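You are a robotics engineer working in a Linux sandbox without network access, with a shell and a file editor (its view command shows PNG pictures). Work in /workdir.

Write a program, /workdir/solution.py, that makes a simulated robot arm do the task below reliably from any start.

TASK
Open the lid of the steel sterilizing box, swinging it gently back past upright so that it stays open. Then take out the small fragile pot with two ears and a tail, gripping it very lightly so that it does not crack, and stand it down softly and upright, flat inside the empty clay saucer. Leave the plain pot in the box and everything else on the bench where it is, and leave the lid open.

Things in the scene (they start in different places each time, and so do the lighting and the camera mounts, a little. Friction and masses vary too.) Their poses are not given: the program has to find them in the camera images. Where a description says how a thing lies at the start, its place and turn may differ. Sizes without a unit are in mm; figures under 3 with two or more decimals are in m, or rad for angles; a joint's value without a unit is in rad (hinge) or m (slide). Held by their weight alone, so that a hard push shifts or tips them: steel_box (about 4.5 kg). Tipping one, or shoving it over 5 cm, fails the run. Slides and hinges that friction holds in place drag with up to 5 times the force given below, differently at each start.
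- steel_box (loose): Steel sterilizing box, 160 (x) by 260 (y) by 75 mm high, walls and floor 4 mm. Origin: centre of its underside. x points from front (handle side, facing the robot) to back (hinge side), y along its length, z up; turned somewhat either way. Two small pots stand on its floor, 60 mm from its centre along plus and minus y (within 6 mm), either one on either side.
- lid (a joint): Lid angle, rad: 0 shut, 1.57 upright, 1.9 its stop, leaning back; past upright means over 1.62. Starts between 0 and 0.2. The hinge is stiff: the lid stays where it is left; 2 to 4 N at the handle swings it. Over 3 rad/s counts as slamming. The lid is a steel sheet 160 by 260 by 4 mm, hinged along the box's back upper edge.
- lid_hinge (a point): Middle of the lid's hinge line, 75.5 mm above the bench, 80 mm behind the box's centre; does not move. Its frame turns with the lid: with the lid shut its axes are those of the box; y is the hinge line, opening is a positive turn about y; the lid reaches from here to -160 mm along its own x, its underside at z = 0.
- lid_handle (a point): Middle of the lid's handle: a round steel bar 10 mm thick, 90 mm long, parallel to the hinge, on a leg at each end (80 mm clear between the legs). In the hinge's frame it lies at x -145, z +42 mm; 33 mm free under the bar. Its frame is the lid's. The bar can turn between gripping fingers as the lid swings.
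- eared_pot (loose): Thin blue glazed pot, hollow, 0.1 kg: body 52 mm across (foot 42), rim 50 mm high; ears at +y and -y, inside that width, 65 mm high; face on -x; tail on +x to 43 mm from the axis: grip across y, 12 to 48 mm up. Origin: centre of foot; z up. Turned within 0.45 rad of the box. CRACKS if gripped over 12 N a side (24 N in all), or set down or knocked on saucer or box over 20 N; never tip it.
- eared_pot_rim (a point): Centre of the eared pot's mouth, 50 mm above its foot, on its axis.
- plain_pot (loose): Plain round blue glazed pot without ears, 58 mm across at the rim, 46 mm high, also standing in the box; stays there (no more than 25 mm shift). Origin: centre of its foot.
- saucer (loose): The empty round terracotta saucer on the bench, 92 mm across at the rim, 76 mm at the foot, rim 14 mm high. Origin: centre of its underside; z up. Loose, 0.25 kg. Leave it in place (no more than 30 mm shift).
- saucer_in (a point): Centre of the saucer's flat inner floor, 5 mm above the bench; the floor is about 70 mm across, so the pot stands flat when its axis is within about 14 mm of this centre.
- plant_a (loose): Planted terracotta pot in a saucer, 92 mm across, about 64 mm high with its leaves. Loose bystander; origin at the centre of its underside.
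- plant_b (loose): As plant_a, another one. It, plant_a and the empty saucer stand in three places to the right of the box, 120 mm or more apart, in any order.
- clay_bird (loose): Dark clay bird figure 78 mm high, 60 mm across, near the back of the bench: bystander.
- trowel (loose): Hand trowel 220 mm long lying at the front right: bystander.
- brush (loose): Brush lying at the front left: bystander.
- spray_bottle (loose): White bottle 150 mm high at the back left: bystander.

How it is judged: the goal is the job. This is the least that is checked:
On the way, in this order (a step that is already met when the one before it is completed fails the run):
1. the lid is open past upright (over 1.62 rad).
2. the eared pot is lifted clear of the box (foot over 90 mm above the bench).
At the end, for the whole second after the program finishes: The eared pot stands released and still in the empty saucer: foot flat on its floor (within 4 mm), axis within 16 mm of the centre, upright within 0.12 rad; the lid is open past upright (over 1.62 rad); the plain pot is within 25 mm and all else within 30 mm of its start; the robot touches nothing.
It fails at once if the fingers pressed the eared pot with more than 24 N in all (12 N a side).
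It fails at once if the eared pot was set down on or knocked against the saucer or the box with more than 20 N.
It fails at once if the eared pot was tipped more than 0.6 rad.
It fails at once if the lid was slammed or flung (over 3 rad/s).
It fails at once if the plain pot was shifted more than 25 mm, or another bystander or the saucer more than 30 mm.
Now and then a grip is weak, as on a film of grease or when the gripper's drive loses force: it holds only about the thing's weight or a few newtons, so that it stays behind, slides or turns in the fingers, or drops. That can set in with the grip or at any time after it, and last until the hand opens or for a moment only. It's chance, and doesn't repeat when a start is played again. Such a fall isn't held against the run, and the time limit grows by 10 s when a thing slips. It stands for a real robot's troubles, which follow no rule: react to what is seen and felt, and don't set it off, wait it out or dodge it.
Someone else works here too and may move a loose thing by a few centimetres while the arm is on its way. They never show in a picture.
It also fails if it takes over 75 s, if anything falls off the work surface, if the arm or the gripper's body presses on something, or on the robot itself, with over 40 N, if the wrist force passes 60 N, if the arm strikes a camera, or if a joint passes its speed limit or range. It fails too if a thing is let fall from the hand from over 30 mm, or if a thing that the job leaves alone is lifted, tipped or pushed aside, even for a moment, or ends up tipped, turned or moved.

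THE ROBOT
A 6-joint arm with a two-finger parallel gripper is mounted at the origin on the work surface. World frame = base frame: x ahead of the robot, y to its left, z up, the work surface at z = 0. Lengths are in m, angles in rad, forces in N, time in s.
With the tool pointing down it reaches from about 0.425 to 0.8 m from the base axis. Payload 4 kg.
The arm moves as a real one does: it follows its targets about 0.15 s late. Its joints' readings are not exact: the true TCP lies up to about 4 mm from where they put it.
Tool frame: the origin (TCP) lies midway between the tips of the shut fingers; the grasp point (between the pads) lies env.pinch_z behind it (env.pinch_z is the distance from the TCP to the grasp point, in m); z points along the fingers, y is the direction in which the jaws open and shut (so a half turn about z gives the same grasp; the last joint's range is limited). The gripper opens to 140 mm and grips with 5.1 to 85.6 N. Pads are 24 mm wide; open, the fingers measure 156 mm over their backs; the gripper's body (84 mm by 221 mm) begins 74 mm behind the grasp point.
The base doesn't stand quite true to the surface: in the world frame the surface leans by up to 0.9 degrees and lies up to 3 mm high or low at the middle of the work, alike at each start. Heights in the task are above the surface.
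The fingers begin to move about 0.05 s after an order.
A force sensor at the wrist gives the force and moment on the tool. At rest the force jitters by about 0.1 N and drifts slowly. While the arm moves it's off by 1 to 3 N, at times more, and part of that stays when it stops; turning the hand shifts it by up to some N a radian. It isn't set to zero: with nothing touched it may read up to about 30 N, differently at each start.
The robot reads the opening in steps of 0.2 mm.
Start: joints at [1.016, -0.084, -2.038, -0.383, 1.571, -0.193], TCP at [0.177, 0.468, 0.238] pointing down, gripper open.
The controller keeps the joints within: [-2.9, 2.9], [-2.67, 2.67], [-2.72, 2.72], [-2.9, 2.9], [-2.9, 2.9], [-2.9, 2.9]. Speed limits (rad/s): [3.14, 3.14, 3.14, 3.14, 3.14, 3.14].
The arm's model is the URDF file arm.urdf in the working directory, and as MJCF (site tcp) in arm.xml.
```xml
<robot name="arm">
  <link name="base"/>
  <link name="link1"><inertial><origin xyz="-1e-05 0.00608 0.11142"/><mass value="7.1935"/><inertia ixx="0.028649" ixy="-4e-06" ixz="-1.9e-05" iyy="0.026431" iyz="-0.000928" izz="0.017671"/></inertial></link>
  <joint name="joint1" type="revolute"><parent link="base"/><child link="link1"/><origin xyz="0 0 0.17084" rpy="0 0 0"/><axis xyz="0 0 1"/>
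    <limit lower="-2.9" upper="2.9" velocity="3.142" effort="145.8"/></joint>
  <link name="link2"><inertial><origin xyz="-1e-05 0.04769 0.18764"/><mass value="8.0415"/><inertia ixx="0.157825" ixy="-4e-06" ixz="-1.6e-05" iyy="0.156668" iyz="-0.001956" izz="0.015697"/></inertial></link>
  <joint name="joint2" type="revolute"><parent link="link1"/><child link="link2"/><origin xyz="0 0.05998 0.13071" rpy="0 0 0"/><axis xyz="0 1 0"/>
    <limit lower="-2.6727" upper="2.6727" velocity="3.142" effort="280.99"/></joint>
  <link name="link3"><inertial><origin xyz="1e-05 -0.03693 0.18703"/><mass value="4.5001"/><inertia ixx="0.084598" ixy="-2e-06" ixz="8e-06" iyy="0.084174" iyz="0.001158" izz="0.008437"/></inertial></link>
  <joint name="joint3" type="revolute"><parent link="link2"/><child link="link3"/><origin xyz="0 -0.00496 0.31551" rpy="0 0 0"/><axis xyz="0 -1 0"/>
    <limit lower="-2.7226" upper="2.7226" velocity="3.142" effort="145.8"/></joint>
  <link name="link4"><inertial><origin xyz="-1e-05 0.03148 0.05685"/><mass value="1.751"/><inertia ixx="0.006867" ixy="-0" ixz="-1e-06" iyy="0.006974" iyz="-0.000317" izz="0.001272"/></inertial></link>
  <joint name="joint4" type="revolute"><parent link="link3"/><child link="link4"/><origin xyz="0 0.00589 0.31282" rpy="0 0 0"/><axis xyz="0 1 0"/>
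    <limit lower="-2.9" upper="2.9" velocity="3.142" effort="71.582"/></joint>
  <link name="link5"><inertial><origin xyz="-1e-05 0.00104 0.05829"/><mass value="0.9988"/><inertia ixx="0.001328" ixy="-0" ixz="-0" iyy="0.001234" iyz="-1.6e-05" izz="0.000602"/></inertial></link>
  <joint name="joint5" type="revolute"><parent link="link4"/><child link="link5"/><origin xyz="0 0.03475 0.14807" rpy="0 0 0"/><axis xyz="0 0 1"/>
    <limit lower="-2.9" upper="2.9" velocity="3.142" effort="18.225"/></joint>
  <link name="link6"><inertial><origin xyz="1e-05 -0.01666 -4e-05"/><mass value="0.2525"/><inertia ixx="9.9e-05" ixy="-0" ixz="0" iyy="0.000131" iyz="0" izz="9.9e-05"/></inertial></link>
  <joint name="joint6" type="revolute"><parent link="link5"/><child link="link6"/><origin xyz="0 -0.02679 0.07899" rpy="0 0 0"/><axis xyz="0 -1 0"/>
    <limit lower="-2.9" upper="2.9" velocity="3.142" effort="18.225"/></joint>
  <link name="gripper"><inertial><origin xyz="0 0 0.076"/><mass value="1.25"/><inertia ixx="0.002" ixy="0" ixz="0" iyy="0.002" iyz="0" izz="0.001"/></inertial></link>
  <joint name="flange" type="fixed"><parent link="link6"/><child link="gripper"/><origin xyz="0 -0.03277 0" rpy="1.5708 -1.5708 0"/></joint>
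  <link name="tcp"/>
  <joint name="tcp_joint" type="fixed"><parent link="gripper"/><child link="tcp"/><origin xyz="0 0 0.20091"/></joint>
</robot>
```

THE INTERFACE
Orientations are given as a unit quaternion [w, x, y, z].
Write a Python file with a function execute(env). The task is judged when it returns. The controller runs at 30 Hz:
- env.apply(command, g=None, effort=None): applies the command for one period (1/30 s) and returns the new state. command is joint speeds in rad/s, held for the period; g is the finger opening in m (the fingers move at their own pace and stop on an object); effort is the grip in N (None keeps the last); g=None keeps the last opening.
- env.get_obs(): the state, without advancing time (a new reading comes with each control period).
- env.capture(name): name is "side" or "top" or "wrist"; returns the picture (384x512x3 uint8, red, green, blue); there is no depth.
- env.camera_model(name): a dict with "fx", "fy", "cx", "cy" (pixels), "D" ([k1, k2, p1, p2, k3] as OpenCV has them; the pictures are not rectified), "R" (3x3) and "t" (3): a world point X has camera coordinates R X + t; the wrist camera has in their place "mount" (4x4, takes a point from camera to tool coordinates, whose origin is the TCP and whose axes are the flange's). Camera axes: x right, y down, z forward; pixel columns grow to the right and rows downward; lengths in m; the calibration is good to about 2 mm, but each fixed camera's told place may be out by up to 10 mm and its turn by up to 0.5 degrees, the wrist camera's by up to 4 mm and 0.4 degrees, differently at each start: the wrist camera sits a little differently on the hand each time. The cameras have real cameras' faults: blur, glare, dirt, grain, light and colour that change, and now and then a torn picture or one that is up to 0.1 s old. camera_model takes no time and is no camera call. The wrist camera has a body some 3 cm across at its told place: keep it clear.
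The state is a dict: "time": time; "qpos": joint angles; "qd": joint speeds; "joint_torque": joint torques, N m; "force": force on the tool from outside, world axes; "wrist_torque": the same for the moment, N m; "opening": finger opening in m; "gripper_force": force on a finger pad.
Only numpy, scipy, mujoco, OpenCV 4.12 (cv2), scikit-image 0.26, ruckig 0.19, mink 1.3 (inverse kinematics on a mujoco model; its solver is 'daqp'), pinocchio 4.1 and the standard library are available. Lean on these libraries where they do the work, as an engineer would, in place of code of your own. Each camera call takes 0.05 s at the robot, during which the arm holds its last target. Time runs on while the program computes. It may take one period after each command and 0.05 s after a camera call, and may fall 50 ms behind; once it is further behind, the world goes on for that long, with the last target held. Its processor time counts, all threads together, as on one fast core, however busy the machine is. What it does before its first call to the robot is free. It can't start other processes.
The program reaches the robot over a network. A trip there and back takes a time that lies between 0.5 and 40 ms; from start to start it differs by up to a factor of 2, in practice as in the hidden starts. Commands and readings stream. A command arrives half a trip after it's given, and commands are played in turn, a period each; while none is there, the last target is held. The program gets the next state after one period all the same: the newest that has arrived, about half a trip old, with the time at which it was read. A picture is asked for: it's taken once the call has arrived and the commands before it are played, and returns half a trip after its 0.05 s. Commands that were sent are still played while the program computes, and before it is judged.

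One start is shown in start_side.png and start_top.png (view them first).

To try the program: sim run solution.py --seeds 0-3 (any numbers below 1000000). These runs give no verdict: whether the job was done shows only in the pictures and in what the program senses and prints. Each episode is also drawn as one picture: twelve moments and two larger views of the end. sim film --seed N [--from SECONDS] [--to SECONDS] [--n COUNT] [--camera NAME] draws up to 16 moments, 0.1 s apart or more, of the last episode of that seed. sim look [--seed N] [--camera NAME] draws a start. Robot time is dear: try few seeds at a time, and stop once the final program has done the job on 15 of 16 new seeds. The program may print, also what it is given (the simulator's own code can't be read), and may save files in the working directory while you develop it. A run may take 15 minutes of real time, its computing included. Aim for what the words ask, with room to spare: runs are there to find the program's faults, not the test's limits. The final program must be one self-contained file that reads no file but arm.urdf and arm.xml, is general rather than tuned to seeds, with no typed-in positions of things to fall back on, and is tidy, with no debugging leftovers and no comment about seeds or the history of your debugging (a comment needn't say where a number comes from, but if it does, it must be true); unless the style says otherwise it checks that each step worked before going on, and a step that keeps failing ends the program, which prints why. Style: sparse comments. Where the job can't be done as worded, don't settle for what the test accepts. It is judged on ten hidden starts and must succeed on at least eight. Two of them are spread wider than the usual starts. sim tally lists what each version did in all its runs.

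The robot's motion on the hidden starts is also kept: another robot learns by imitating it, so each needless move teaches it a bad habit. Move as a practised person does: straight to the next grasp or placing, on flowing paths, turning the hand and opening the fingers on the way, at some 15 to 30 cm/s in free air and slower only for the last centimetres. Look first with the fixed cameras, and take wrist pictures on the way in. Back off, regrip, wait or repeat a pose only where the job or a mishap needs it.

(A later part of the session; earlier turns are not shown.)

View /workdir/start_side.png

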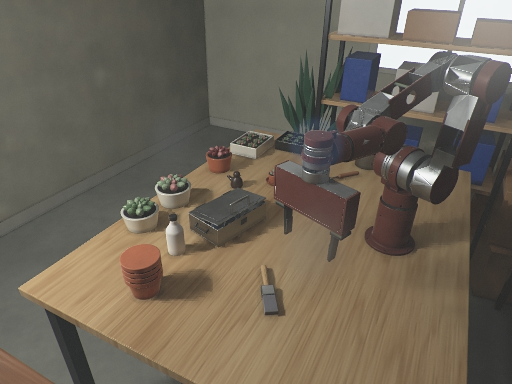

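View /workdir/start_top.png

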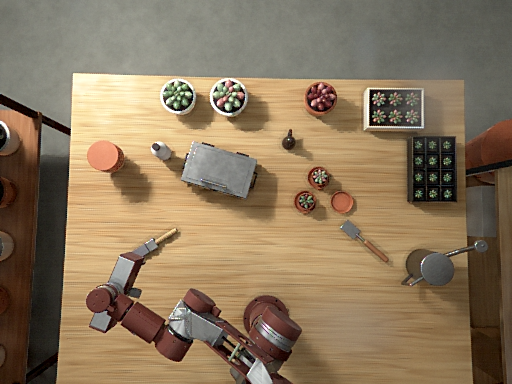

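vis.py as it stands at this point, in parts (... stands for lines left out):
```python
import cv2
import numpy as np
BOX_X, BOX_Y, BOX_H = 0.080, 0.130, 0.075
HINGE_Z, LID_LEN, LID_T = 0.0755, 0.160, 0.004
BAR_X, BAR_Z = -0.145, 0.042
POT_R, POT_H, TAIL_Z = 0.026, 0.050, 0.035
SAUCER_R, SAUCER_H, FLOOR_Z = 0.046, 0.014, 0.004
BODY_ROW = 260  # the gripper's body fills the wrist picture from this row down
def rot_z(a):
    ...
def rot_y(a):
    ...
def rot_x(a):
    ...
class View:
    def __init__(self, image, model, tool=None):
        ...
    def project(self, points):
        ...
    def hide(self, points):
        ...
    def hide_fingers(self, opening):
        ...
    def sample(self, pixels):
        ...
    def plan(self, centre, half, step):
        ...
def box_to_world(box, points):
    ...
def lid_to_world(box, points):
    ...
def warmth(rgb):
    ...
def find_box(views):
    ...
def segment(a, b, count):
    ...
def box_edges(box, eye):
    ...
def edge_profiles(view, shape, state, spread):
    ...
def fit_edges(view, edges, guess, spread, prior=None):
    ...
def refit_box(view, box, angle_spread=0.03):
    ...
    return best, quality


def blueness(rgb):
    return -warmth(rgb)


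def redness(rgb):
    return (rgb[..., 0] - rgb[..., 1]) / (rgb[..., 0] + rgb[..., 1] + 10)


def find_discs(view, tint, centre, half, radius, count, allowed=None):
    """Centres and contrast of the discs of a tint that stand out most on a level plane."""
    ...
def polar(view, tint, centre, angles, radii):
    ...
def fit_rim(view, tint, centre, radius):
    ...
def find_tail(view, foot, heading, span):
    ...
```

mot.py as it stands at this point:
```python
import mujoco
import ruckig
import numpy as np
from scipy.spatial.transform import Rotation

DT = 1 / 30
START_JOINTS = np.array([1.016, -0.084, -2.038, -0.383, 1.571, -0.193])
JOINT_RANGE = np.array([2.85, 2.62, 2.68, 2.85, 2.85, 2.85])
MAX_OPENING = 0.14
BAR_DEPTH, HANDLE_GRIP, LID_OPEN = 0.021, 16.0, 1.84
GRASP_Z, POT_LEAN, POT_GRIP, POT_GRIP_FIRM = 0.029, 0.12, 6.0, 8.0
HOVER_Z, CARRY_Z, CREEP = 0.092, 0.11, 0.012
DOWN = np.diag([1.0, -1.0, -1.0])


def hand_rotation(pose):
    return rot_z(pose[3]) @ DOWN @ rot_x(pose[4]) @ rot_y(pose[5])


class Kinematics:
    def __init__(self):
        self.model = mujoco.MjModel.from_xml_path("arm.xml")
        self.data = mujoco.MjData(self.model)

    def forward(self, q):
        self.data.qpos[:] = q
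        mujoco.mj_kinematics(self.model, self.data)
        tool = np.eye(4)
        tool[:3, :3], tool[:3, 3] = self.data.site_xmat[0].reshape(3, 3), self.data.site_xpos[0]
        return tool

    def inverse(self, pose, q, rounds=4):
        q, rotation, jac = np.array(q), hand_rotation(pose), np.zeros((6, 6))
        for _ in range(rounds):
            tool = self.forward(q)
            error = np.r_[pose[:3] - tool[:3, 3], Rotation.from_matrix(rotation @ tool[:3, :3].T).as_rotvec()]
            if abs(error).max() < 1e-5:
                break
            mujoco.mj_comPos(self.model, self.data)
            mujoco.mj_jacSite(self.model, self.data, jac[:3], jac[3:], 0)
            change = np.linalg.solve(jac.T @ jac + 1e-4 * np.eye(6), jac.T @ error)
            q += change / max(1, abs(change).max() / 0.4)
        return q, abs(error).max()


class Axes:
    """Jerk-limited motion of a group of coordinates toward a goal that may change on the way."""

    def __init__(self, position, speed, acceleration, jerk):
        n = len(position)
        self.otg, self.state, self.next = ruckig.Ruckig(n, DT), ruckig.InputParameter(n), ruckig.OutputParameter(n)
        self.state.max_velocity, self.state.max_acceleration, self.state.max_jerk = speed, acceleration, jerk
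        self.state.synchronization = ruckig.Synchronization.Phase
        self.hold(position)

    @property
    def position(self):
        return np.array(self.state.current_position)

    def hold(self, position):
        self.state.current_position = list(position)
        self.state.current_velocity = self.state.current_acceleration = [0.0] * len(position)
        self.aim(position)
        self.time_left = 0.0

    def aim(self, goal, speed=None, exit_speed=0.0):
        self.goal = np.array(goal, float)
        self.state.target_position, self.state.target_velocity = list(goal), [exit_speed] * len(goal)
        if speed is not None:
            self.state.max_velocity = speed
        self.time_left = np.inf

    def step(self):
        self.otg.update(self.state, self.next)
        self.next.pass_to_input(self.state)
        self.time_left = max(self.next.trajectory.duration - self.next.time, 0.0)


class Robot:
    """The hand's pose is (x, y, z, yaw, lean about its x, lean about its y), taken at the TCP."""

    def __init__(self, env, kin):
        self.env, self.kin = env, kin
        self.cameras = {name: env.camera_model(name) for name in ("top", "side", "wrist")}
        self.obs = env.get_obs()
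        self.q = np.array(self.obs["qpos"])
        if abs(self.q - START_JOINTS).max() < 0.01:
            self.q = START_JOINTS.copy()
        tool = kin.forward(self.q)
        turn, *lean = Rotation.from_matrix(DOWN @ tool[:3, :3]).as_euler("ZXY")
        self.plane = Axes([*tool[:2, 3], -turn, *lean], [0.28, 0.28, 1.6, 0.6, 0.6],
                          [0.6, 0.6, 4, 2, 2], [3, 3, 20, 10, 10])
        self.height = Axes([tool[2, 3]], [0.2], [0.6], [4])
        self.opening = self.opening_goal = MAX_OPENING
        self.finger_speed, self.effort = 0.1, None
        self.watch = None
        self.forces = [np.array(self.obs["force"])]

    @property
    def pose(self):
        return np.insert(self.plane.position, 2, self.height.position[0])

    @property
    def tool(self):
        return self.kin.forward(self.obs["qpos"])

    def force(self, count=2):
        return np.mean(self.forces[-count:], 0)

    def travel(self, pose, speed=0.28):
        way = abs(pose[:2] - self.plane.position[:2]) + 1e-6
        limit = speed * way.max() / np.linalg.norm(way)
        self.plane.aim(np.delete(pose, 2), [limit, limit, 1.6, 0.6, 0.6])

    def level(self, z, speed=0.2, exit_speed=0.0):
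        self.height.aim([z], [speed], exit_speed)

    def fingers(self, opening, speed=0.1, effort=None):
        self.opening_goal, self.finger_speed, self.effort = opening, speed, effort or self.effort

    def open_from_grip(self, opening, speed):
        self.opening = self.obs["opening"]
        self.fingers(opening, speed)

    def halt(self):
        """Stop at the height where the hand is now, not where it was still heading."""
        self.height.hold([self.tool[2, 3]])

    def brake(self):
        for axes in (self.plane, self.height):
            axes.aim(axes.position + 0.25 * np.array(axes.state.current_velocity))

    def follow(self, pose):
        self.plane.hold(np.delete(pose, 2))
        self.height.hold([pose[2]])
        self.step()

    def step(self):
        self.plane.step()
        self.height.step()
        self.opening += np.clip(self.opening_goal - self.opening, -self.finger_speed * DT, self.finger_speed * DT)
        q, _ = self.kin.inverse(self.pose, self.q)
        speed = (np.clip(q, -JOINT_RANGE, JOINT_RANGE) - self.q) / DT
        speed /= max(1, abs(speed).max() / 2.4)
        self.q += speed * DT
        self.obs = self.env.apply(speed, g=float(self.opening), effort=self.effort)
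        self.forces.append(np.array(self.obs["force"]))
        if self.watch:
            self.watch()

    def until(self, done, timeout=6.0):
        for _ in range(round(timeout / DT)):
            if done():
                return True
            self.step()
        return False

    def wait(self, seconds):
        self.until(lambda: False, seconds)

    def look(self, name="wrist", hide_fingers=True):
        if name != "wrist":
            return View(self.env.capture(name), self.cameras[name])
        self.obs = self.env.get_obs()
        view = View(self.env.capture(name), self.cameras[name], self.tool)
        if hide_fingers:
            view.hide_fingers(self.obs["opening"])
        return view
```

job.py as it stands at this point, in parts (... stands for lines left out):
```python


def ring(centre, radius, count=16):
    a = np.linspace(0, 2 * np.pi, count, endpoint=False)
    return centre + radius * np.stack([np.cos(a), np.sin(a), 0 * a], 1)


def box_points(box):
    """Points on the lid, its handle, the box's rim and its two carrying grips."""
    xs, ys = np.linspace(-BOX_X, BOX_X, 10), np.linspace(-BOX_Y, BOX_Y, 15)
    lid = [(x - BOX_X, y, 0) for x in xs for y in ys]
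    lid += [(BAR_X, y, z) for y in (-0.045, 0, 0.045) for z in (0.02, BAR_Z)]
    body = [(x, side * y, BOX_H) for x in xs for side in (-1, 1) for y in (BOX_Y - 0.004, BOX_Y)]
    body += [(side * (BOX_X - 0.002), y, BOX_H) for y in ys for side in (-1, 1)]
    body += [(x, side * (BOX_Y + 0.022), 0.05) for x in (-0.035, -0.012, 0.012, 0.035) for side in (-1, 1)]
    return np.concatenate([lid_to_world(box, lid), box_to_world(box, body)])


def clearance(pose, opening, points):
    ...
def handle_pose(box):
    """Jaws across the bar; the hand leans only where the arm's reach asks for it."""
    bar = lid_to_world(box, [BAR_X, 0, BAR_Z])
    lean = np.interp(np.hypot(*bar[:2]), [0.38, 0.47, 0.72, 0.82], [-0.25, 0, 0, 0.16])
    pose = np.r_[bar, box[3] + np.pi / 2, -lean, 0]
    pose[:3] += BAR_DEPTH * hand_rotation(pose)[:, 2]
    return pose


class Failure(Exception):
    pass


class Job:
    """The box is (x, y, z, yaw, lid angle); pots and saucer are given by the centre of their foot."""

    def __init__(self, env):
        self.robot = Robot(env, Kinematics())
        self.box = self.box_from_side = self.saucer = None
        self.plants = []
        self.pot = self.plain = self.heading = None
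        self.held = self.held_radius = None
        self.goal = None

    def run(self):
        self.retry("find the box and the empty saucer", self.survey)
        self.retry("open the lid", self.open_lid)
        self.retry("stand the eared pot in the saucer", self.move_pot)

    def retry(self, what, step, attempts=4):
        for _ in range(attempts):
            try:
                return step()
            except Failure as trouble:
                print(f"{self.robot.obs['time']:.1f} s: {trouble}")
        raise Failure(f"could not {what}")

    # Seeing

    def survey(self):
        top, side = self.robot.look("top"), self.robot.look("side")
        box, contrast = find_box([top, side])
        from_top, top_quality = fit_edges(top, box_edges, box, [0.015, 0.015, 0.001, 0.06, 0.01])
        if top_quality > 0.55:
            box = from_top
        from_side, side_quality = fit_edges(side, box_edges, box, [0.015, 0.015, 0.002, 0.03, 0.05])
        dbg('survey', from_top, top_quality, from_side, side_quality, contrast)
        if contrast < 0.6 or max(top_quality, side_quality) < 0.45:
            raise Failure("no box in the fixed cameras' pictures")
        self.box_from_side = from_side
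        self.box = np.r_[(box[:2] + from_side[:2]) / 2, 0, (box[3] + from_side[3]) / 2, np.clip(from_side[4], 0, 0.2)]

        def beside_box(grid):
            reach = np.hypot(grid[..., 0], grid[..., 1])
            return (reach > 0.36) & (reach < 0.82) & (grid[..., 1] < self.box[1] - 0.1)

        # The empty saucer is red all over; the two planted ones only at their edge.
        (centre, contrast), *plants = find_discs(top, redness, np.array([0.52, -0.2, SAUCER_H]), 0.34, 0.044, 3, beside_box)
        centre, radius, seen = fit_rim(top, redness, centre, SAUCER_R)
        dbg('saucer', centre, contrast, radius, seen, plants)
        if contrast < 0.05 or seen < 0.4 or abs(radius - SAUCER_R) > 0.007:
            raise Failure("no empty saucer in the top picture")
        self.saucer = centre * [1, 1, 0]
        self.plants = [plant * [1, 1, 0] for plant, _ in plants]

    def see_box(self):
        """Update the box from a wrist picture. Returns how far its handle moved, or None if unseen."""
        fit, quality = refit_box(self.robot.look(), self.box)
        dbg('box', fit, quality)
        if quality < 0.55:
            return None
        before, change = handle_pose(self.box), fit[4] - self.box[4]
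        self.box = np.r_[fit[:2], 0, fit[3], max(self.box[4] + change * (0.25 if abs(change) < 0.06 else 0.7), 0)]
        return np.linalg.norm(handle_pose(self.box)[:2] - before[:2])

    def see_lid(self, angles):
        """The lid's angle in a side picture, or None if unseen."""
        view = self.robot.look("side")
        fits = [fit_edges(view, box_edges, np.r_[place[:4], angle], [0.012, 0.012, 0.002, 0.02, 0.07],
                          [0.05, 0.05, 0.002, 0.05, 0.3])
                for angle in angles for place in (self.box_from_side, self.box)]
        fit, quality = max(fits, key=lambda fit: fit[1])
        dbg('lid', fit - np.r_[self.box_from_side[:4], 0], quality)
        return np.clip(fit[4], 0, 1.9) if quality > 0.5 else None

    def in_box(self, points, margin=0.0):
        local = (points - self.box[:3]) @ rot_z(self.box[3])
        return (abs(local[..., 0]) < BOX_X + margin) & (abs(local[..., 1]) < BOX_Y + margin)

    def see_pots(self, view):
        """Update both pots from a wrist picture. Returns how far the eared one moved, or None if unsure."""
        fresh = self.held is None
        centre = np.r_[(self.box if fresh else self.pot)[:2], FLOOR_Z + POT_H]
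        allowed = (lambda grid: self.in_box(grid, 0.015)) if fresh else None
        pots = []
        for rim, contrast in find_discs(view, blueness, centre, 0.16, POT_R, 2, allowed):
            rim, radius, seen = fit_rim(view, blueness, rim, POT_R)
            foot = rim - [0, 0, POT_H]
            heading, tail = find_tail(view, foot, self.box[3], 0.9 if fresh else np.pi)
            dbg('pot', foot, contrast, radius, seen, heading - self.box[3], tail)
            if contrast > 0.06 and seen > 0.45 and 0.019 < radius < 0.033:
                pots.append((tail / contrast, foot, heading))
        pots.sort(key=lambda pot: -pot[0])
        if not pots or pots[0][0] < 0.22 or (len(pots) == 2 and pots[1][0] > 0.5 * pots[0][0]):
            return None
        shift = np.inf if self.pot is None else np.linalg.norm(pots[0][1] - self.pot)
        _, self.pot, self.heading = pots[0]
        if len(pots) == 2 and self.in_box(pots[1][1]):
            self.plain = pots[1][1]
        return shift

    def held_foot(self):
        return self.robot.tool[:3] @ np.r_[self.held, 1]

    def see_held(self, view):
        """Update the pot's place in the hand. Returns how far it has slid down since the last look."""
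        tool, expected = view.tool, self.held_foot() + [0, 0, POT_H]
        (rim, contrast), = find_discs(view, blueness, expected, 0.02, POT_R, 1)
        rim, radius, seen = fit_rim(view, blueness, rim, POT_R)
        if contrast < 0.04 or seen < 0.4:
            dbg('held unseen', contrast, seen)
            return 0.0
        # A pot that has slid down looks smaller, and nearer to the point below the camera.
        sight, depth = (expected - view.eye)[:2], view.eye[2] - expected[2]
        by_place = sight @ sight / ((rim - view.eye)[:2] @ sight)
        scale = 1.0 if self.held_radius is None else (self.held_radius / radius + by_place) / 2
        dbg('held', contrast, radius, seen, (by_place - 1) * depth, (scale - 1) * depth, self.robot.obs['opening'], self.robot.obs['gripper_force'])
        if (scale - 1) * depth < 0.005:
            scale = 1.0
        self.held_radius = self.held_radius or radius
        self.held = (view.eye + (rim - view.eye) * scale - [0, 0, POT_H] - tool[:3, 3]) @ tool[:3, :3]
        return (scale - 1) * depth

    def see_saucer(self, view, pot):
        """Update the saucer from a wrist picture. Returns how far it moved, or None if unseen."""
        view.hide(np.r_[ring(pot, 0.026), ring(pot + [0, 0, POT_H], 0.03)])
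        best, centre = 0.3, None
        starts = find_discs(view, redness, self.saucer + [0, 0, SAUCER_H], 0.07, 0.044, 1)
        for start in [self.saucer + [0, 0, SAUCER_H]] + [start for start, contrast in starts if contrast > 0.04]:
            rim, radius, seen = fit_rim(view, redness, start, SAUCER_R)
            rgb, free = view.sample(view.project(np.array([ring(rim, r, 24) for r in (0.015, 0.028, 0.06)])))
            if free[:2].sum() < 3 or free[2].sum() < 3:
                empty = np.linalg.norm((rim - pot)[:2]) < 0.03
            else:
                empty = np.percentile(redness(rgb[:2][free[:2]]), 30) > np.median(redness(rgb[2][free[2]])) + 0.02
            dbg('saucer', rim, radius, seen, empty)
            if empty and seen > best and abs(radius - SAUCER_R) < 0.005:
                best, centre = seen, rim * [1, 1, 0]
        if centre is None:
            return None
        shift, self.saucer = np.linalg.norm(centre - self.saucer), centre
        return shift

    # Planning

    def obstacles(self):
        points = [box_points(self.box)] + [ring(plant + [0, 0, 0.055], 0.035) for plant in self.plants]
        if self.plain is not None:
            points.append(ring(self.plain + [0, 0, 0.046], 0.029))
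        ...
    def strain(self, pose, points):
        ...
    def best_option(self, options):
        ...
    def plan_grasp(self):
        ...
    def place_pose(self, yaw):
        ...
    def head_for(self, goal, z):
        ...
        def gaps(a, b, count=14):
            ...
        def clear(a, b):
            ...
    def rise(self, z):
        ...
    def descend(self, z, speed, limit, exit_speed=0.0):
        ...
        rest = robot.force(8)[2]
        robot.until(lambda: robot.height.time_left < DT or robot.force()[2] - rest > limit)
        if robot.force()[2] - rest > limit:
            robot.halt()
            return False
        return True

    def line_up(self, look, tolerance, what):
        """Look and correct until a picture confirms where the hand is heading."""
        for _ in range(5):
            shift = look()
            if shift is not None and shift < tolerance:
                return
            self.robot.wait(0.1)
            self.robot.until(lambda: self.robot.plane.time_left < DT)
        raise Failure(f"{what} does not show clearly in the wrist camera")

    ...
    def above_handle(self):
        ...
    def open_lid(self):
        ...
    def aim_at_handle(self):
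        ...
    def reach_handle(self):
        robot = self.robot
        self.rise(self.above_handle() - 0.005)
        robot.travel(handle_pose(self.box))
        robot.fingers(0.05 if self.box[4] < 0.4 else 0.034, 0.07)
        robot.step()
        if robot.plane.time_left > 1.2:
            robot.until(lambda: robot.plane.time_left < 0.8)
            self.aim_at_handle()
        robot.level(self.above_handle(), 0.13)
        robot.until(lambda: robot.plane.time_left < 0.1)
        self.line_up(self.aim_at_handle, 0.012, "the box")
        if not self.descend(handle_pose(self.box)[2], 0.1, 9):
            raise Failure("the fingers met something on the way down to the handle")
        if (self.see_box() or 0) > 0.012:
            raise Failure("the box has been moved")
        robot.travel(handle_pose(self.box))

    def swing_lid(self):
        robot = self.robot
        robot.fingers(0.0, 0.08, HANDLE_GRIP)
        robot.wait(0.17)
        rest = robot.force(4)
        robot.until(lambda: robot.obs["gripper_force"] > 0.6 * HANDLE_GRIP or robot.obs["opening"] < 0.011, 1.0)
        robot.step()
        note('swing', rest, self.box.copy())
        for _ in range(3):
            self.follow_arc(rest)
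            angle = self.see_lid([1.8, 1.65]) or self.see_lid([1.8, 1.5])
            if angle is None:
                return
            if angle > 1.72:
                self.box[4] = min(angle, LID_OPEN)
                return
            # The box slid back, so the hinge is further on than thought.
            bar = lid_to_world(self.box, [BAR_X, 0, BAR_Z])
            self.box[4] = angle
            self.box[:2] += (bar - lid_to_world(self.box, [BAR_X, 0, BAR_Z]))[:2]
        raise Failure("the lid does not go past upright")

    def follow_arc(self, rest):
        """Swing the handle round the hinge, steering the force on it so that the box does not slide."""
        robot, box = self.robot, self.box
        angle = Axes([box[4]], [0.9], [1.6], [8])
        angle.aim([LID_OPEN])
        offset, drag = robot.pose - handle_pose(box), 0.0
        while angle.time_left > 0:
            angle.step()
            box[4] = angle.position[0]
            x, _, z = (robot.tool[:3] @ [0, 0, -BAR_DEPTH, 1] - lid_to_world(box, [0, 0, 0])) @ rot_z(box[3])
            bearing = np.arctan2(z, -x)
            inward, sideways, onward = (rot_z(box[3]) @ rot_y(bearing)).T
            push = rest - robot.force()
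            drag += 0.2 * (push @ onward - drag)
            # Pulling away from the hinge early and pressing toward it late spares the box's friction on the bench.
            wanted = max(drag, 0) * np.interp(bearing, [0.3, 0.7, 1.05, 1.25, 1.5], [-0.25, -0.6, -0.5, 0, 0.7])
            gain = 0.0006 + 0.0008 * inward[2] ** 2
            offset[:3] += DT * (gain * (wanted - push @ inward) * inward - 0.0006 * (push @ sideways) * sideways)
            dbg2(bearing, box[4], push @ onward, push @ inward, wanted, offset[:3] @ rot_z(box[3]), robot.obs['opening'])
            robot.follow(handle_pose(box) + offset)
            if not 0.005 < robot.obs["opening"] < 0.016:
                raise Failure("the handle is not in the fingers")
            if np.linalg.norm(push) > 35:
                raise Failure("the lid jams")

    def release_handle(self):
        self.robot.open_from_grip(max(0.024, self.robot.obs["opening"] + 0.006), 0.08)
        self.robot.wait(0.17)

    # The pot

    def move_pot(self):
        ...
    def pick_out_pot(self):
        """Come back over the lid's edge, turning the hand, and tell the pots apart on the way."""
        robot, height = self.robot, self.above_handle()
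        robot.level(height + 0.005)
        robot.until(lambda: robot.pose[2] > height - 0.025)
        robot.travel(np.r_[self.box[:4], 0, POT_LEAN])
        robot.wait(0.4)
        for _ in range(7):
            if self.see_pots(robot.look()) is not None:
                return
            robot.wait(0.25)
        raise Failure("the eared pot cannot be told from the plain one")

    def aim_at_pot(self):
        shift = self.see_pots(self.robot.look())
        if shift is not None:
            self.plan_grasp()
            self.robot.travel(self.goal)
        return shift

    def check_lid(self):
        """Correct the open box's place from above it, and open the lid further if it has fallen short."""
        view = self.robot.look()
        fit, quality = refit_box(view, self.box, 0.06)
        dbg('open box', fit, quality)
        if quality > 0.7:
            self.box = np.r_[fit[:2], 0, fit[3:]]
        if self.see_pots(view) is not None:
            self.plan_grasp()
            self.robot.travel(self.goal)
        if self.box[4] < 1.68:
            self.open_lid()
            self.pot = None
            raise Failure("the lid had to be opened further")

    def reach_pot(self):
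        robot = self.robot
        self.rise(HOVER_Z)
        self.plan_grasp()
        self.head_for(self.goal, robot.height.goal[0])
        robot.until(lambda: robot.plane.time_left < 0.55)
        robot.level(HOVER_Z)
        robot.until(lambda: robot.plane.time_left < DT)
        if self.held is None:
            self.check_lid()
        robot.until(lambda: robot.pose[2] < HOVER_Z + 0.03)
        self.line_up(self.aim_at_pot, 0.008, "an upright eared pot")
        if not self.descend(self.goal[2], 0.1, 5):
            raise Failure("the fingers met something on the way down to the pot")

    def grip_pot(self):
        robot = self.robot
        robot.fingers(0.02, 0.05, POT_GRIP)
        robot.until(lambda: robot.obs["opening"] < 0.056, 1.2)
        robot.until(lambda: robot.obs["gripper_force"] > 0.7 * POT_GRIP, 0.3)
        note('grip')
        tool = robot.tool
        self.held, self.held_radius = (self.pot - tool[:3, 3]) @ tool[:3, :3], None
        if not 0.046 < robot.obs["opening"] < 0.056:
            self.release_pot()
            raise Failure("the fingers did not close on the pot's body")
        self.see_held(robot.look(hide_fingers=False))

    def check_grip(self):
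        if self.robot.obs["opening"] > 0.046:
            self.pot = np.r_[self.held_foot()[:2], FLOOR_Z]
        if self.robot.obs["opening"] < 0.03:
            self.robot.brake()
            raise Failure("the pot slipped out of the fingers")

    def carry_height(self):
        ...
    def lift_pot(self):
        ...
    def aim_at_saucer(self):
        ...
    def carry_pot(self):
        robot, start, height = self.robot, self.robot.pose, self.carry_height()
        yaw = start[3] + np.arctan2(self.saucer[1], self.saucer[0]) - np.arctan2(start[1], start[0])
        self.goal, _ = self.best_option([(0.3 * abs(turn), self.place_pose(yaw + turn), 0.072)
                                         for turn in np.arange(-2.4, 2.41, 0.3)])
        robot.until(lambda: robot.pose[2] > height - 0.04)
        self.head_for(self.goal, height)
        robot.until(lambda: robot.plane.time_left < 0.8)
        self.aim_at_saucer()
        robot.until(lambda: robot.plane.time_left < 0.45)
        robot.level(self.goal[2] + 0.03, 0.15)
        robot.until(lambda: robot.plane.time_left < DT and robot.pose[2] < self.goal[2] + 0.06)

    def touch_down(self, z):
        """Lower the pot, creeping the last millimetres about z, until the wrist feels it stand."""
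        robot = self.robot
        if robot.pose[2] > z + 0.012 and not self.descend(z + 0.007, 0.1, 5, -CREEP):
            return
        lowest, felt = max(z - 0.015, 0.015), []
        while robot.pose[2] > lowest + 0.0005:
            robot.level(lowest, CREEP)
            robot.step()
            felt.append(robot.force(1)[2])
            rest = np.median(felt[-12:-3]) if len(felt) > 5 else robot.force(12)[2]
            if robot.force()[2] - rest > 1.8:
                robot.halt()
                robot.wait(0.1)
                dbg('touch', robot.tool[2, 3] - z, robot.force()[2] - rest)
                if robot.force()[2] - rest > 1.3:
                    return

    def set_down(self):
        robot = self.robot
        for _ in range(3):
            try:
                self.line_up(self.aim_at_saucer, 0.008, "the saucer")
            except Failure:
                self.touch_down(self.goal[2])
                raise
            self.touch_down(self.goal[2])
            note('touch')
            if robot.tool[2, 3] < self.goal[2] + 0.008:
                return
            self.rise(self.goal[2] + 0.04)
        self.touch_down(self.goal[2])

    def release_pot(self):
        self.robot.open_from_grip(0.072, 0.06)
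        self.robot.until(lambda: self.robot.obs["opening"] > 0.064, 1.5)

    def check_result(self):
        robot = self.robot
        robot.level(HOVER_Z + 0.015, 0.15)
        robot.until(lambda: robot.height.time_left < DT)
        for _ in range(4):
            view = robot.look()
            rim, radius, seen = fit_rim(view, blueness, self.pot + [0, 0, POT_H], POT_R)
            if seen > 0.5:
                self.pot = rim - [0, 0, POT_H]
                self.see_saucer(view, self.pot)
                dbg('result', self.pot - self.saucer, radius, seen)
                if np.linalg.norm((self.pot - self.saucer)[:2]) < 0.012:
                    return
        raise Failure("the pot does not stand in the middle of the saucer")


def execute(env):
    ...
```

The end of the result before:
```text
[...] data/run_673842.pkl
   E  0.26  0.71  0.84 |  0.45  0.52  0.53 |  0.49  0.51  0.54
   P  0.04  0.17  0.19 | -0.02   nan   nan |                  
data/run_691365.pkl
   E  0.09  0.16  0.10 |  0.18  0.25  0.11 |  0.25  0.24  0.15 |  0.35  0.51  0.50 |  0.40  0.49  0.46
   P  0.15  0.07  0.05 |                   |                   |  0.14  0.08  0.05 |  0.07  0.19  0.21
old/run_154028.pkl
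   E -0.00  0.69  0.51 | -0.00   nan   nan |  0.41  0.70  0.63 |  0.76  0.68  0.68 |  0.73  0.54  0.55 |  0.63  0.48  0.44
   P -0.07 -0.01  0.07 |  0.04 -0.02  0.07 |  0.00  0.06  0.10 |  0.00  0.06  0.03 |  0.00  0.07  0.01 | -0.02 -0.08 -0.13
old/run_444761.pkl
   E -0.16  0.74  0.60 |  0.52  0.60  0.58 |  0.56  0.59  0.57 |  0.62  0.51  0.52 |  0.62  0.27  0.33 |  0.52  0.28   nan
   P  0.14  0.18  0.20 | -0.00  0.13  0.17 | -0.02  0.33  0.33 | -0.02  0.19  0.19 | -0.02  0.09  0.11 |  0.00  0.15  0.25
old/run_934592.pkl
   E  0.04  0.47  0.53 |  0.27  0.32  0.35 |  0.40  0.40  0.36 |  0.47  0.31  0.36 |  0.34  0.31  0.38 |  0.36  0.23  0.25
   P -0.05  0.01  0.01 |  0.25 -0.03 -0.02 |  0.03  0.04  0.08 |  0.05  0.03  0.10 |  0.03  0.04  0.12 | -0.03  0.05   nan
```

```bash
cd /workdir; python - <<'E'
def sub(s,a,b):
    assert s.count(a)==1,(s.count(a),a); return s.replace(a,b)
s=open('vis.py').read()
s+='''

def find_ears(view, foot, heading, span):
    """How much brighter two opposite spots in a pot's mouth are than the two between them."""
    angles = heading + np.linspace(-span, span, 9)[:, None] + np.arange(4) * np.pi / 2
    value, seen = polar(view, brightness, foot + [0, 0, POT_H + 0.004], angles.ravel(), np.linspace(0.011, 0.017, 4))
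    return (value.mean(1).reshape(9, 4) @ [-0.5, 0.5, -0.5, 0.5]).max() if seen.all() else 0.0
'''
s=sub(s,"def redness(rgb):","def brightness(rgb):\n    return np.log(rgb.sum(-1) + 30)\n\n\ndef redness(rgb):")
open('vis.py','w').write(s)

s=open('mot.py').read()
s=sub(s,"HANDLE_GRIP, LID_OPEN = 0.021, 16.0, 1.84","HANDLE_GRIP, HANDLE_GRIP_LIGHT, LID_OPEN = 0.021, 16.0, 11.0, 1.825")
s=sub(s,'''    def step(self):
        self.plane.step()
        self.height.step()
''','''    def step(self):
        for _ in range(1 + self.hurry):
            self.plane.step()
            self.height.step()
        self.hurry = False
''')
s=sub(s,"self.watch = None\n","self.watch, self.hurry = None, False\n")
s=sub(s,'''        self.obs = self.env.get_obs()
        view =''','''        # The target stands still for two periods per picture: gain one before it and one after.
        if max(self.plane.time_left, self.height.time_left) > DT:
            self.hurry = True
            self.step()
            self.hurry = True
        self.obs = self.env.get_obs()
        view =''')
s=sub(s,'''[0.28, 0.28, 1.6, 0.6, 0.6],
                          [0.6, 0.6, 4, 2, 2], [3, 3, 20, 10, 10])''','''[TRAVEL_SPEED, TRAVEL_SPEED, *TURN_SPEEDS],
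                          [0.6, 0.6, 5, 2, 2], [3.5, 3.5, 30, 10, 10])''')
s=sub(s,"def travel(self, pose, speed=0.28):","def travel(self, pose):")
s=sub(s,"limit = speed * way","limit = TRAVEL_SPEED * way")
s=sub(s,"[limit, limit, 1.6, 0.6, 0.6]","[limit, limit, *TURN_SPEEDS]")
s=sub(s,"MAX_OPENING = 0.14\n","MAX_OPENING, MAX_JOINT_SPEED = 0.14, 2.7\nTRAVEL_SPEED, TURN_SPEEDS = 0.27, (1.9, 0.6, 0.6)\n")
s=sub(s,"abs(speed).max() / 2.4","abs(speed).max() / MAX_JOINT_SPEED")
a=s.index("    def brake"); b=s.index("    def follow")
s=s[:a]+s[b:]
s=sub(s,'''    def step(self):
        self.otg''','''    def brake(self):
        self.aim(self.position + 0.3 * np.array(self.state.current_velocity))

    def step(self):
        self.otg''')
open('mot.py','w').write(s)

s=open('job.py').read()
s=sub(s,"self.held = self.held_radius = None\n","self.held = self.held_radius = None\n        self.untouched = True\n")
a=s.index("    def see_pots"); b=s.index("    def held_foot")
s=s[:a]+'''    def see_pots(self, view, least=0.45, lead=0.15):
        """Update both pots from a wrist picture. Returns how far the eared one moved, or None if unsure."""
        if self.untouched:
            centre, span, allowed = self.box, 0.6, lambda grid: self.in_box(grid, 0.015)
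        else:
            centre, span, allowed = self.pot, np.pi, None
        pots = []
        for rim, contrast in find_discs(view, blueness, np.r_[centre[:2], FLOOR_Z + POT_H], 0.17, POT_R, 3, allowed):
            rim, radius, seen = fit_rim(view, blueness, rim, POT_R)
            if contrast > 0.06 and seen > 0.7 and 0.019 < radius < 0.033:
                foot = rim - [0, 0, POT_H]
                heading, tail = find_tail(view, foot, self.box[3], span)
                if tail < 0.2 * contrast:
                    heading = self.box[3]
                mark = max(tail / contrast, 0) + find_ears(view, foot, heading, 0.5)
                dbg('pot', foot, contrast, radius, seen, heading - self.box[3], tail / contrast, mark)
                pots.append((mark, foot, heading))
        pots.sort(key=lambda pot: -pot[0])
        if not pots or pots[0][0] < least or (len(pots) > 1 and pots[0][0] < pots[1][0] + lead):
            return None
        shift = np.inf if self.pot is None else np.linalg.norm(pots[0][1] - self.pot)
        _, self.pot, self.heading = pots[0]
        if len(pots) > 1 and self.in_box(pots[1][1], -0.02):
            self.plain = pots[1][1]
        return shift

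'''+s[b:]
a=s.index("        by_place = sight"); b=s.index("        self.held_radius = self.held_radius or")
s=s[:a]+'''        scales = np.array([sight @ sight / ((rim - view.eye)[:2] @ sight), (self.held_radius or radius) / radius])
        dbg('held', contrast, radius, seen, (scales - 1) * depth, self.robot.obs['opening'], self.robot.obs['gripper_force'])
        scale = scales.mean() if (scales.min() - 1) * depth > 0.004 else 1.0
'''+s[b:]
a=s.index("        best, centre = 0.3, None"); b=s.index("    # Planning")
s=s[:a]+'''        last = self.saucer + [0, 0, SAUCER_H]
        best, centre = 0.3, None
        for start in [last] + [start for start, _ in find_discs(view, redness, last, 0.09, 0.044, 2)]:
            rim, radius, seen = fit_rim(view, redness, start, SAUCER_R)
            if seen > best and abs(radius - SAUCER_R) < 0.004 and (np.linalg.norm(rim - last) < 0.04 or is_empty(view, rim)):
                best, centre = seen, rim * [1, 1, 0]
        dbg('saucer', centre, best)
        if centre is None:
            return None
        shift, self.saucer = np.linalg.norm(centre - self.saucer), centre
        return shift

'''+s[b:]
s=sub(s,"def box_points(box):",'''def is_empty(view, rim):
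    """Whether a saucer shows clay rather than a plant inside its rim."""
    rgb, seen = view.sample(view.project(np.array([ring(rim, radius, 24) for radius in (0.012, 0.025, 0.06)])))
    inside, outside = redness(rgb[:2][seen[:2]]), redness(rgb[2][seen[2]])
    return min(len(inside), len(outside)) > 3 and np.percentile(inside, 25) > np.median(outside) + 0.02


def box_points(box):''')
s=sub(s,'''            gain = 0.0006''','''            # The bar rubs as it turns between the pads, so grip it less once it is pushed rather than pulled.
            robot.effort = np.interp(bearing, [0.7, 1.0], [HANDLE_GRIP, HANDLE_GRIP_LIGHT])
            gain = 0.0006''')
a=s.index("        robot.wait(0.4)\n        for _ in range(7)"); b=s.index("    def aim_at_pot")
s=s[:a]+'''        robot.wait(0.17)
        if self.see_pots(robot.look(), 0.3, 0.1) is None:
            robot.until(lambda: robot.plane.time_left < 0.3)
            self.line_up(lambda: None if self.see_pots(robot.look()) is None else 0, 1, "the eared pot")

'''+s[b:]
s=sub(s,'''        fit, quality = refit_box(view, self.box, 0.06)
''','''        fit, quality = refit_box(view, self.box, 0.06)
        self.robot.step()
''')
s=sub(s,"robot.plane.time_left < 0.55)\n        robot.level(HOVER_Z)","robot.plane.time_left < 0.65)\n        robot.level(HOVER_Z)")
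s=sub(s,"if self.held is None:\n            self.check_lid()","if self.untouched:\n            self.check_lid()")
s=sub(s,"        note('grip')\n        tool = robot.tool","        note('grip')\n        tool, self.untouched = robot.tool, False")
s=sub(s,"            self.robot.brake()\n","            self.robot.plane.brake()\n            self.robot.height.brake()\n")
a=s.index("        robot.until(lambda: robot.plane.time_left < 0.45)"); b=s.index("    def touch_down")
s=s[:a]+'''        robot.until(lambda: robot.plane.time_left < 0.35)
        robot.level(self.goal[2] + 0.025, 0.15)
        robot.until(lambda: robot.plane.time_left < DT)
        shift = self.aim_at_saucer()
        if shift is None or shift > 0.012:
            robot.height.brake()
            robot.until(lambda: robot.plane.time_left < 0.15)
            robot.level(self.goal[2] + 0.025, 0.15)
        robot.until(lambda: robot.pose[2] < self.goal[2] + 0.045)

'''+s[b:]
s=sub(s,"robot.pose[2] > z + 0.012 and not self.descend(z + 0.007,","robot.pose[2] > z + 0.014 and not self.descend(z + 0.009,")
a=s.index("    def set_down"); b=s.index("    def release_pot")
s=s[:a]+'''    def set_down(self):
        robot = self.robot
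        for attempts_left in (2, 1, 0):
            confirmed = self.line_up(self.aim_at_saucer, 0.008)
            self.touch_down(self.goal[2])
            note('touch')
            if not attempts_left or (confirmed and robot.tool[2, 3] < self.goal[2] + 0.005):
                return
            # Contact came early: the pot may be on the saucer's rim.
            view = robot.look()
            self.see_saucer(view, self.held_foot())
            if np.linalg.norm((self.held_foot() - self.saucer)[:2]) < 0.01:
                return
            self.rise(self.goal[2] + 0.04)

'''+s[b:]
s=sub(s,'''    def line_up(self, look, tolerance, what):
        """Look and correct until a picture confirms where the hand is heading."""''','''    def line_up(self, look, tolerance):
        """Look and correct until a picture confirms where the hand is heading. Returns whether one did."""''')
s=sub(s,'''shift < tolerance:
                return
''','''shift < tolerance:
                return True
''')
s=sub(s,'''        raise Failure(f"{what} does not show clearly in the wrist camera")''','''        return False''')
s=sub(s,'''        self.line_up(self.aim_at_handle, 0.012, "the box")''','''        if not self.line_up(self.aim_at_handle, 0.012):
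            raise Failure("the box does not show clearly in the wrist camera")''')
s=sub(s,'''        self.line_up(self.aim_at_pot, 0.008, "an upright eared pot")''','''        if not self.line_up(self.aim_at_pot, 0.01):
            raise Failure("no upright eared pot shows in the wrist camera")''')
s=sub(s,'''            self.line_up(lambda: None if self.see_pots(robot.look()) is None else 0, 1, "the eared pot")
''','''            if all(self.see_pots(robot.look()) is None for _ in range(4)):
                raise Failure("the eared pot cannot be told from the plain one")
''')
s=sub(s,'''                self.see_saucer(view, self.pot)
                dbg('result', self.pot - self.saucer, radius, seen)
                if np.linalg''','''                shift = self.see_saucer(view, self.pot)
                dbg('result', self.pot - self.saucer, radius, seen)
                if shift is not None and np.linalg''')
s=sub(s,"dbg('saucer', centre, contrast, radius, seen, plants)","dbg('saucer', centre, contrast, radius, seen)")
open('job.py','w').write(s)
E
cat vis.py mot.py job.py rec.py > dev.py; sim run dev.py --seeds 10-15 > out.txt; grep -v -e best -e drawn -e ' box ' out.txt | cut -c1-170
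```

```text
seed 10: ran (19.11 s, 0.15 s of it while the program computed)
  peaks (forces smoothed over 0.04 s; joint_speed as a share of its limit): {'wrist_N': 14.47, 'joint_speed': 0.61}
  printed:
    0.00 survey [ 0.6187  0.1048  0.     -0.084   0.0996] 0.6974 [ 0.6154  0.1216 -0.0008 -0.0853  0.1218] 0.6264 2.3898
    0.00 saucer [ 0.5905 -0.3431  0.014 ] 0.1654 0.0448 1.0
    6.69 lid [-0.0023  0.0004 -0.0006  0.0049  1.807 ] 0.75
    7.62 pot [0.6226 0.1518 0.004 ] 0.2369 0.024 1.0 0.0 0.1615 0.4097
    7.62 pot [0.6095 0.0406 0.004 ] 0.2074 0.0204 0.9 0.4 0.4822 1.4166
    7.62 via None
    9.57 pot [0.6209 0.1575 0.004 ] 0.2363 0.0236 1.0 0.0 -0.0038 0.155
    9.57 pot [0.6086 0.0462 0.004 ] 0.2156 0.0211 1.0 0.25 0.5173 1.1187
    9.94 pot [0.6202 0.157  0.004 ] 0.2426 0.0232 1.0 0.0 -0.0086 0.0379
    9.94 pot [0.6081 0.0456 0.004 ] 0.2132 0.0216 1.0 0.3 0.5665 1.0552
    11.74 held 0.2184 0.0226 0.7333 [-0.0065  0.    ] 0.0514 6.4494
    12.31 held 0.2183 0.022 0.8 [0.0024 0.0043] 0.0514 6.0049
    13.81 held 0.4424 0.0257 0.7167 [ 0.0037 -0.0191] 0.0514 6.0042
    13.81 saucer [ 0.5879 -0.363   0.    ] 1.0
    14.63 held 0.4536 0.0254 0.7333 [ 0.0005 -0.0177] 0.0514 6.0048
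    14.63 saucer [ 0.5921 -0.3479  0.    ] 0.5167
    15.09 held 0.4617 0.0259 0.7 [-0.001  -0.0203] 0.0514 6.0051
    15.09 saucer [ 0.5908 -0.3475  0.    ] 0.4333
    16.52 touch 0.0014 5.1152
    17.75 saucer [ 0.5912 -0.3457  0.    ] 0.55
    17.75 result [ 0.     -0.0016  0.004 ] 0.0267 0.9833
    Done: the lid is open and the eared pot stands in the saucer.
    tag 314228 drag 5.4 max grip 6.4493944834339345
seed 11: ran (18.92 s, 0.14 s of it while the program computed)
  peaks (forces smoothed over 0.04 s; joint_speed as a share of its limit): {'wrist_N': 14.49, 'joint_speed': 0.63}
  printed:
    0.00 survey [ 0.6045  0.1345  0.     -0.2416  0.0996] 0.7171 [ 0.6319  0.1346  0.0003 -0.238   0.0401] 0.7912 1.5837
    0.00 saucer [ 0.4762 -0.2854  0.014 ] 0.1061 0.0451 0.9333
    6.83 lid [ 0.0008 -0.0019  0.0005 -0.0037  1.8592] 0.9167
    7.72 pot [0.6151 0.069  0.004 ] 0.2731 0.0238 1.0 0.0 -0.0185 0.1947
    7.72 pot [0.6345 0.1899 0.004 ] 0.243 0.021 1.0 -0.25 0.388 1.1018
    7.72 via None
    9.31 pot [0.6272 0.1945 0.004 ] 0.2128 0.0214 1.0 -0.35 0.5358 1.0719
    9.31 pot [0.6085 0.0729 0.004 ] 0.1332 0.0276 0.95 0.0 -0.0041 0.2282
    9.68 pot [0.6261 0.1942 0.004 ] 0.2359 0.022 1.0 -0.3 0.5294 0.9448
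    9.68 pot [0.6085 0.0742 0.004 ] 0.176 0.0268 1.0 0.0 -0.0127 0.307
    11.50 held 0.2471 0.0252 0.7167 [-0.0019  0.    ] 0.051 6.0049
    12.06 held 0.2515 0.0255 0.7167 [-0.0021 -0.0018] 0.051 6.0116
    13.95 held 0.4608 0.0255 0.8 [ 0.0081 -0.0021] 0.051 6.0101
    13.95 saucer [ 0.4859 -0.2825  0.    ] 1.0
    14.68 held 0.4952 0.0258 0.7833 [-0.0005 -0.0036] 0.051 6.0109
    14.68 saucer [ 0.4859 -0.2832  0.    ] 0.5333
    14.97 held 0.4908 0.0257 0.8 [ 0.0009 -0.0031] 0.051 6.0112
    14.97 saucer [ 0.4861 -0.2821  0.    ] 0.4667
    16.29 touch 0.0026 5.5048
    17.56 saucer [ 0.4843 -0.2816  0.    ] 0.5167
    17.56 result [0.003  0.0005 0.004 ] 0.0268 0.9667
    Done: the lid is open and the eared pot stands in the saucer.
    tag 018822 drag 8.3 max grip 6.0118864059677435
seed 12: ran (18.82 s, 0.14 s of it while the program computed)
  peaks (forces smoothed over 0.04 s; joint_speed as a share of its limit): {'wrist_N': 12.94, 'joint_speed': 0.67}
  printed:
    0.00 survey [ 0.6034  0.1505  0.0001 -0.5906  0.099 ] 0.7966 [ 0.6121  0.1498  0.0005 -0.5699  0.0298] 0.6703 2.1847
    0.00 saucer [ 0.541  -0.0818  0.014 ] 0.1088 0.0463 0.9833
    6.76 lid [ 0.0006 -0.0022  0.0001  0.0091  1.8062] 0.8654
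    7.65 pot [0.6343 0.1867 0.004 ] 0.2718 0.0253 1.0 0.0 0.1792 0.495
    7.65 pot [0.5747 0.0913 0.004 ] 0.2212 0.0214 0.8833 -0.1 0.5508 1.4182
    7.65 via None
    9.36 pot [0.6354 0.181  0.004 ] 0.2703 0.023 0.75 0.0 0.0155 0.0155
    9.36 pot [0.5757 0.0871 0.004 ] 0.2484 0.0207 1.0 -0.35 0.4946 1.237
    9.72 pot [0.5748 0.0923 0.004 ] 0.2633 0.0224 1.0 -0.3 0.5822 1.2455
    11.53 held 0.2096 0.0253 0.8167 [0.0061 0.    ] 0.0514 6.509
    12.09 held 0.2071 0.0253 0.8167 [ 0.0004 -0.0003] 0.0514 6.0037
    12.25 via [ 0.4612 -0.0813  0.     -1.4945 -0.      0.12  ]
    13.68 held 0.4176 0.0267 0.75 [-0.0035 -0.0086] 0.0514 6.0037
    13.68 saucer [ 0.5449 -0.0916  0.    ] 0.7167
    14.44 held 0.4474 0.0271 0.7667 [ 0.0003 -0.0103] 0.0514 6.0032
    14.44 saucer [ 0.5431 -0.0931  0.    ] 0.5167
    14.77 held 0.464 0.0269 0.75 [ 0.0002 -0.0092] 0.0514 6.0038
    14.77 saucer [ 0.5437 -0.0931  0.    ] 0.4667
    16.23 touch 0.0007 6.7737
    17.46 saucer [ 0.5448 -0.0914  0.    ] 0.55
    17.46 result [ 0.0001 -0.0009  0.004 ] 0.0274 0.9667
    Done: the lid is open and the eared pot stands in the saucer.
    tag 834024 drag 8.2 max grip 6.508992921021672
seed 13: ran (18.32 s, 0.06 s of it while the program computed)
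  peaks (forces smoothed over 0.04 s; joint_speed as a share of its limit): {'wrist_N': 16.05, 'joint_speed': 0.62}
  printed:
    0.00 survey [0.496  0.1981 0.0001 0.0084 0.0997] 0.6441 [ 0.4831  0.1922 -0.0002  0.0175  0.0601] 0.5549 2.5367
    0.00 saucer [ 0.5637 -0.2861  0.014 ] 0.1233 0.0427 0.95
    6.31 lid [ 0.0006 -0.0011 -0.0002 -0.009   1.842 ] 0.7821
    7.24 pot [0.4886 0.2526 0.004 ] 0.2745 0.0242 1.0 0.0 0.0937 0.203
    7.24 pot [0.4956 0.1314 0.004 ] 0.2204 0.0215 0.9333 -0.15 0.4546 0.7982
    7.24 via [ 0.4921 -0.0091  0.      1.5108 -0.      0.0047]
    8.90 pot [0.4912 0.1307 0.004 ] 0.2637 0.0217 1.0 -0.45 0.6225 1.2829
    9.10 pot [0.4894 0.1308 0.004 ] 0.2585 0.0227 0.9833 -0.4 0.5927 1.0804
    10.90 held 0.2738 0.0234 0.65 [-0.0067  0.    ] 0.0512 6.6114
    11.47 held 0.2804 0.0238 0.65 [-0.0004 -0.0025] 0.0512 6.0065
    11.63 via [ 0.4927 -0.0144  0.     -0.3886  0.      0.12  ]
    13.10 held 0.4746 0.0262 0.7167 [ 0.0076 -0.0167] 0.0512 6.0047
    13.10 saucer [ 0.5508 -0.3003  0.    ] 1.0
    13.89 held 0.503 0.0267 0.6833 [-0.0007 -0.0193] 0.0512 6.0061
    13.89 saucer [ 0.548  -0.2981  0.    ] 0.5167
    14.19 held 0.5089 0.0267 0.6833 [ 0.0002 -0.0192] 0.0512 6.0056
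    14.19 saucer [ 0.5485 -0.297   0.    ] 0.45
    15.69 touch 0.0008 4.8905
    16.96 saucer [ 0.5491 -0.296   0.    ] 0.5667
    16.96 result [-0.0001 -0.0017  0.004 ] 0.0274 0.9833
    Done: the lid is open and the eared pot stands in the saucer.
    tag 002529 drag 8.1 max grip 6.611377537481076
seed 14: ran (18.99 s, 0.14 s of it while the program computed)
  peaks (forces smoothed over 0.04 s; joint_speed as a share of its limit): {'wrist_N': 13.86, 'joint_speed': 0.6}
  printed:
    0.00 survey [0.605  0.2086 0.0001 0.1134 0.0977] 0.7171 [0.6152 0.2021 0.0004 0.1106 0.0458] 0.6209 2.7028
    0.00 saucer [ 0.5932 -0.2015  0.014 ] 0.1743 0.0446 1.0
    6.70 lid [ 0.002  -0.0008 -0.0005  0.0055  1.8151] 0.8141
    7.60 pot [0.6192 0.1331 0.004 ] 0.2206 0.027 1.0 0.0 -0.0089 0.0355
    7.60 pot [0.6064 0.2549 0.004 ] 0.1936 0.0217 1.0 0.15 0.7029 1.1908
    7.60 via None
    9.34 pot [0.6156 0.1346 0.004 ] 0.2006 0.0271 0.8833 0.0 0.0376 0.049
    9.34 pot [0.6044 0.2565 0.004 ] 0.19 0.0215 1.0 0.15 0.5783 1.0903
    9.71 pot [0.6159 0.1357 0.004 ] 0.2048 0.0277 0.9833 0.0 0.0016 0.071
    9.71 pot [0.6046 0.2578 0.004 ] 0.2015 0.0263 0.9667 0.15 0.5505 1.1132
    9.71 pot [0.6766 0.0785 0.004 ] 0.079 0.0259 0.7667 0.0 0.1699 0.2361
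    11.51 held 0.1943 0.0263 0.7333 [-0.  0.] 0.0514 6.5504
    12.07 held 0.1971 0.0262 0.7333 [0.0004 0.0007] 0.0512 6.0034
    13.80 held 0.3458 0.0257 0.75 [0.0003 0.0037] 0.0512 6.0027
    13.80 saucer [ 0.5939 -0.2123  0.    ] 1.0
    14.60 held 0.3539 0.0254 0.75 [0.     0.0057] 0.0512 6.0033
    14.60 saucer [ 0.5924 -0.2118  0.    ] 0.5
    14.93 held 0.3663 0.0255 0.75 [0.0006 0.0051] 0.0512 6.0034
    14.93 saucer [ 0.5926 -0.2116  0.    ] 0.45
    16.37 touch 0.0015 4.5905
    17.63 saucer [ 0.5932 -0.2109  0.    ] 0.55
    17.63 result [-0.0007  0.0005  0.004 ] 0.0267 0.9667
    Done: the lid is open and the eared pot stands in the saucer.
    tag 671010 drag 8.4 max grip 6.550428575274054
seed 15: ran (18.69 s, 0.14 s of it while the program computed)
  peaks (forces smoothed over 0.04 s; joint_speed as a share of its limit): {'wrist_N': 12.35, 'joint_speed': 0.63}
  printed:
    0.00 survey [0.5107 0.3    0.0001 0.0925 0.0971] 0.6868 [ 0.5066  0.3022 -0.0005  0.0973  0.0694] 0.6978 1.7137
    0.00 saucer [ 0.5382 -0.1855  0.014 ] 0.1584 0.0453 1.0
    6.17 lid [-0.003  -0.0006 -0.0005  0.003   1.807 ] 0.7692
    7.11 pot [0.5146 0.2337 0.004 ] 0.2596 0.0248 1.0 0.0 0.1208 0.1462
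    7.11 pot [0.5035 0.3453 0.004 ] 0.2117 0.0221 1.0 -0.1 0.2935 0.5234
    7.11 via None
    8.72 pot [0.5059 0.3518 0.004 ] 0.2206 0.0219 1.0 -0.15 0.534 0.9188
    8.72 pot [0.5178 0.2409 0.004 ] 0.1113 0.0273 0.95 0.0 -0.0171 0.0531
    9.09 pot [0.5042 0.3502 0.004 ] 0.2181 0.0232 1.0 -0.1 0.6069 0.9351
    9.09 pot [0.5162 0.2388 0.004 ] 0.1904 0.0274 1.0 0.0 -0.0121 0.0824
    10.89 held 0.2417 0.0257 0.7167 [-0.0036  0.    ] 0.0514 6.5478
    11.46 held 0.2431 0.0267 0.6 [-0.0073 -0.0062] 0.0512 6.0094
    13.49 held 0.4262 0.0265 0.8 [ 0.0143 -0.005 ] 0.0512 6.0087
    13.49 saucer [ 0.5437 -0.1905  0.    ] 1.0
    14.26 held 0.4526 0.0265 0.75 [-0.0022 -0.0051] 0.0512 6.0094
    14.26 saucer [ 0.5435 -0.191   0.    ] 0.5333
    14.59 held 0.4478 0.0264 0.75 [ 0.0003 -0.0046] 0.0512 6.0095
    14.59 saucer [ 0.5447 -0.1908  0.    ] 0.45
    16.06 touch 0.0012 6.5629
    17.32 saucer [ 0.5437 -0.1881  0.    ] 0.6167
    17.32 result [ 0.0021 -0.0016  0.004 ] 0.027 0.9667
    Done: the lid is open and the eared pot stands in the saucer.
    tag 072507 drag 5.7 max grip 6.547849294584012
6 run
```

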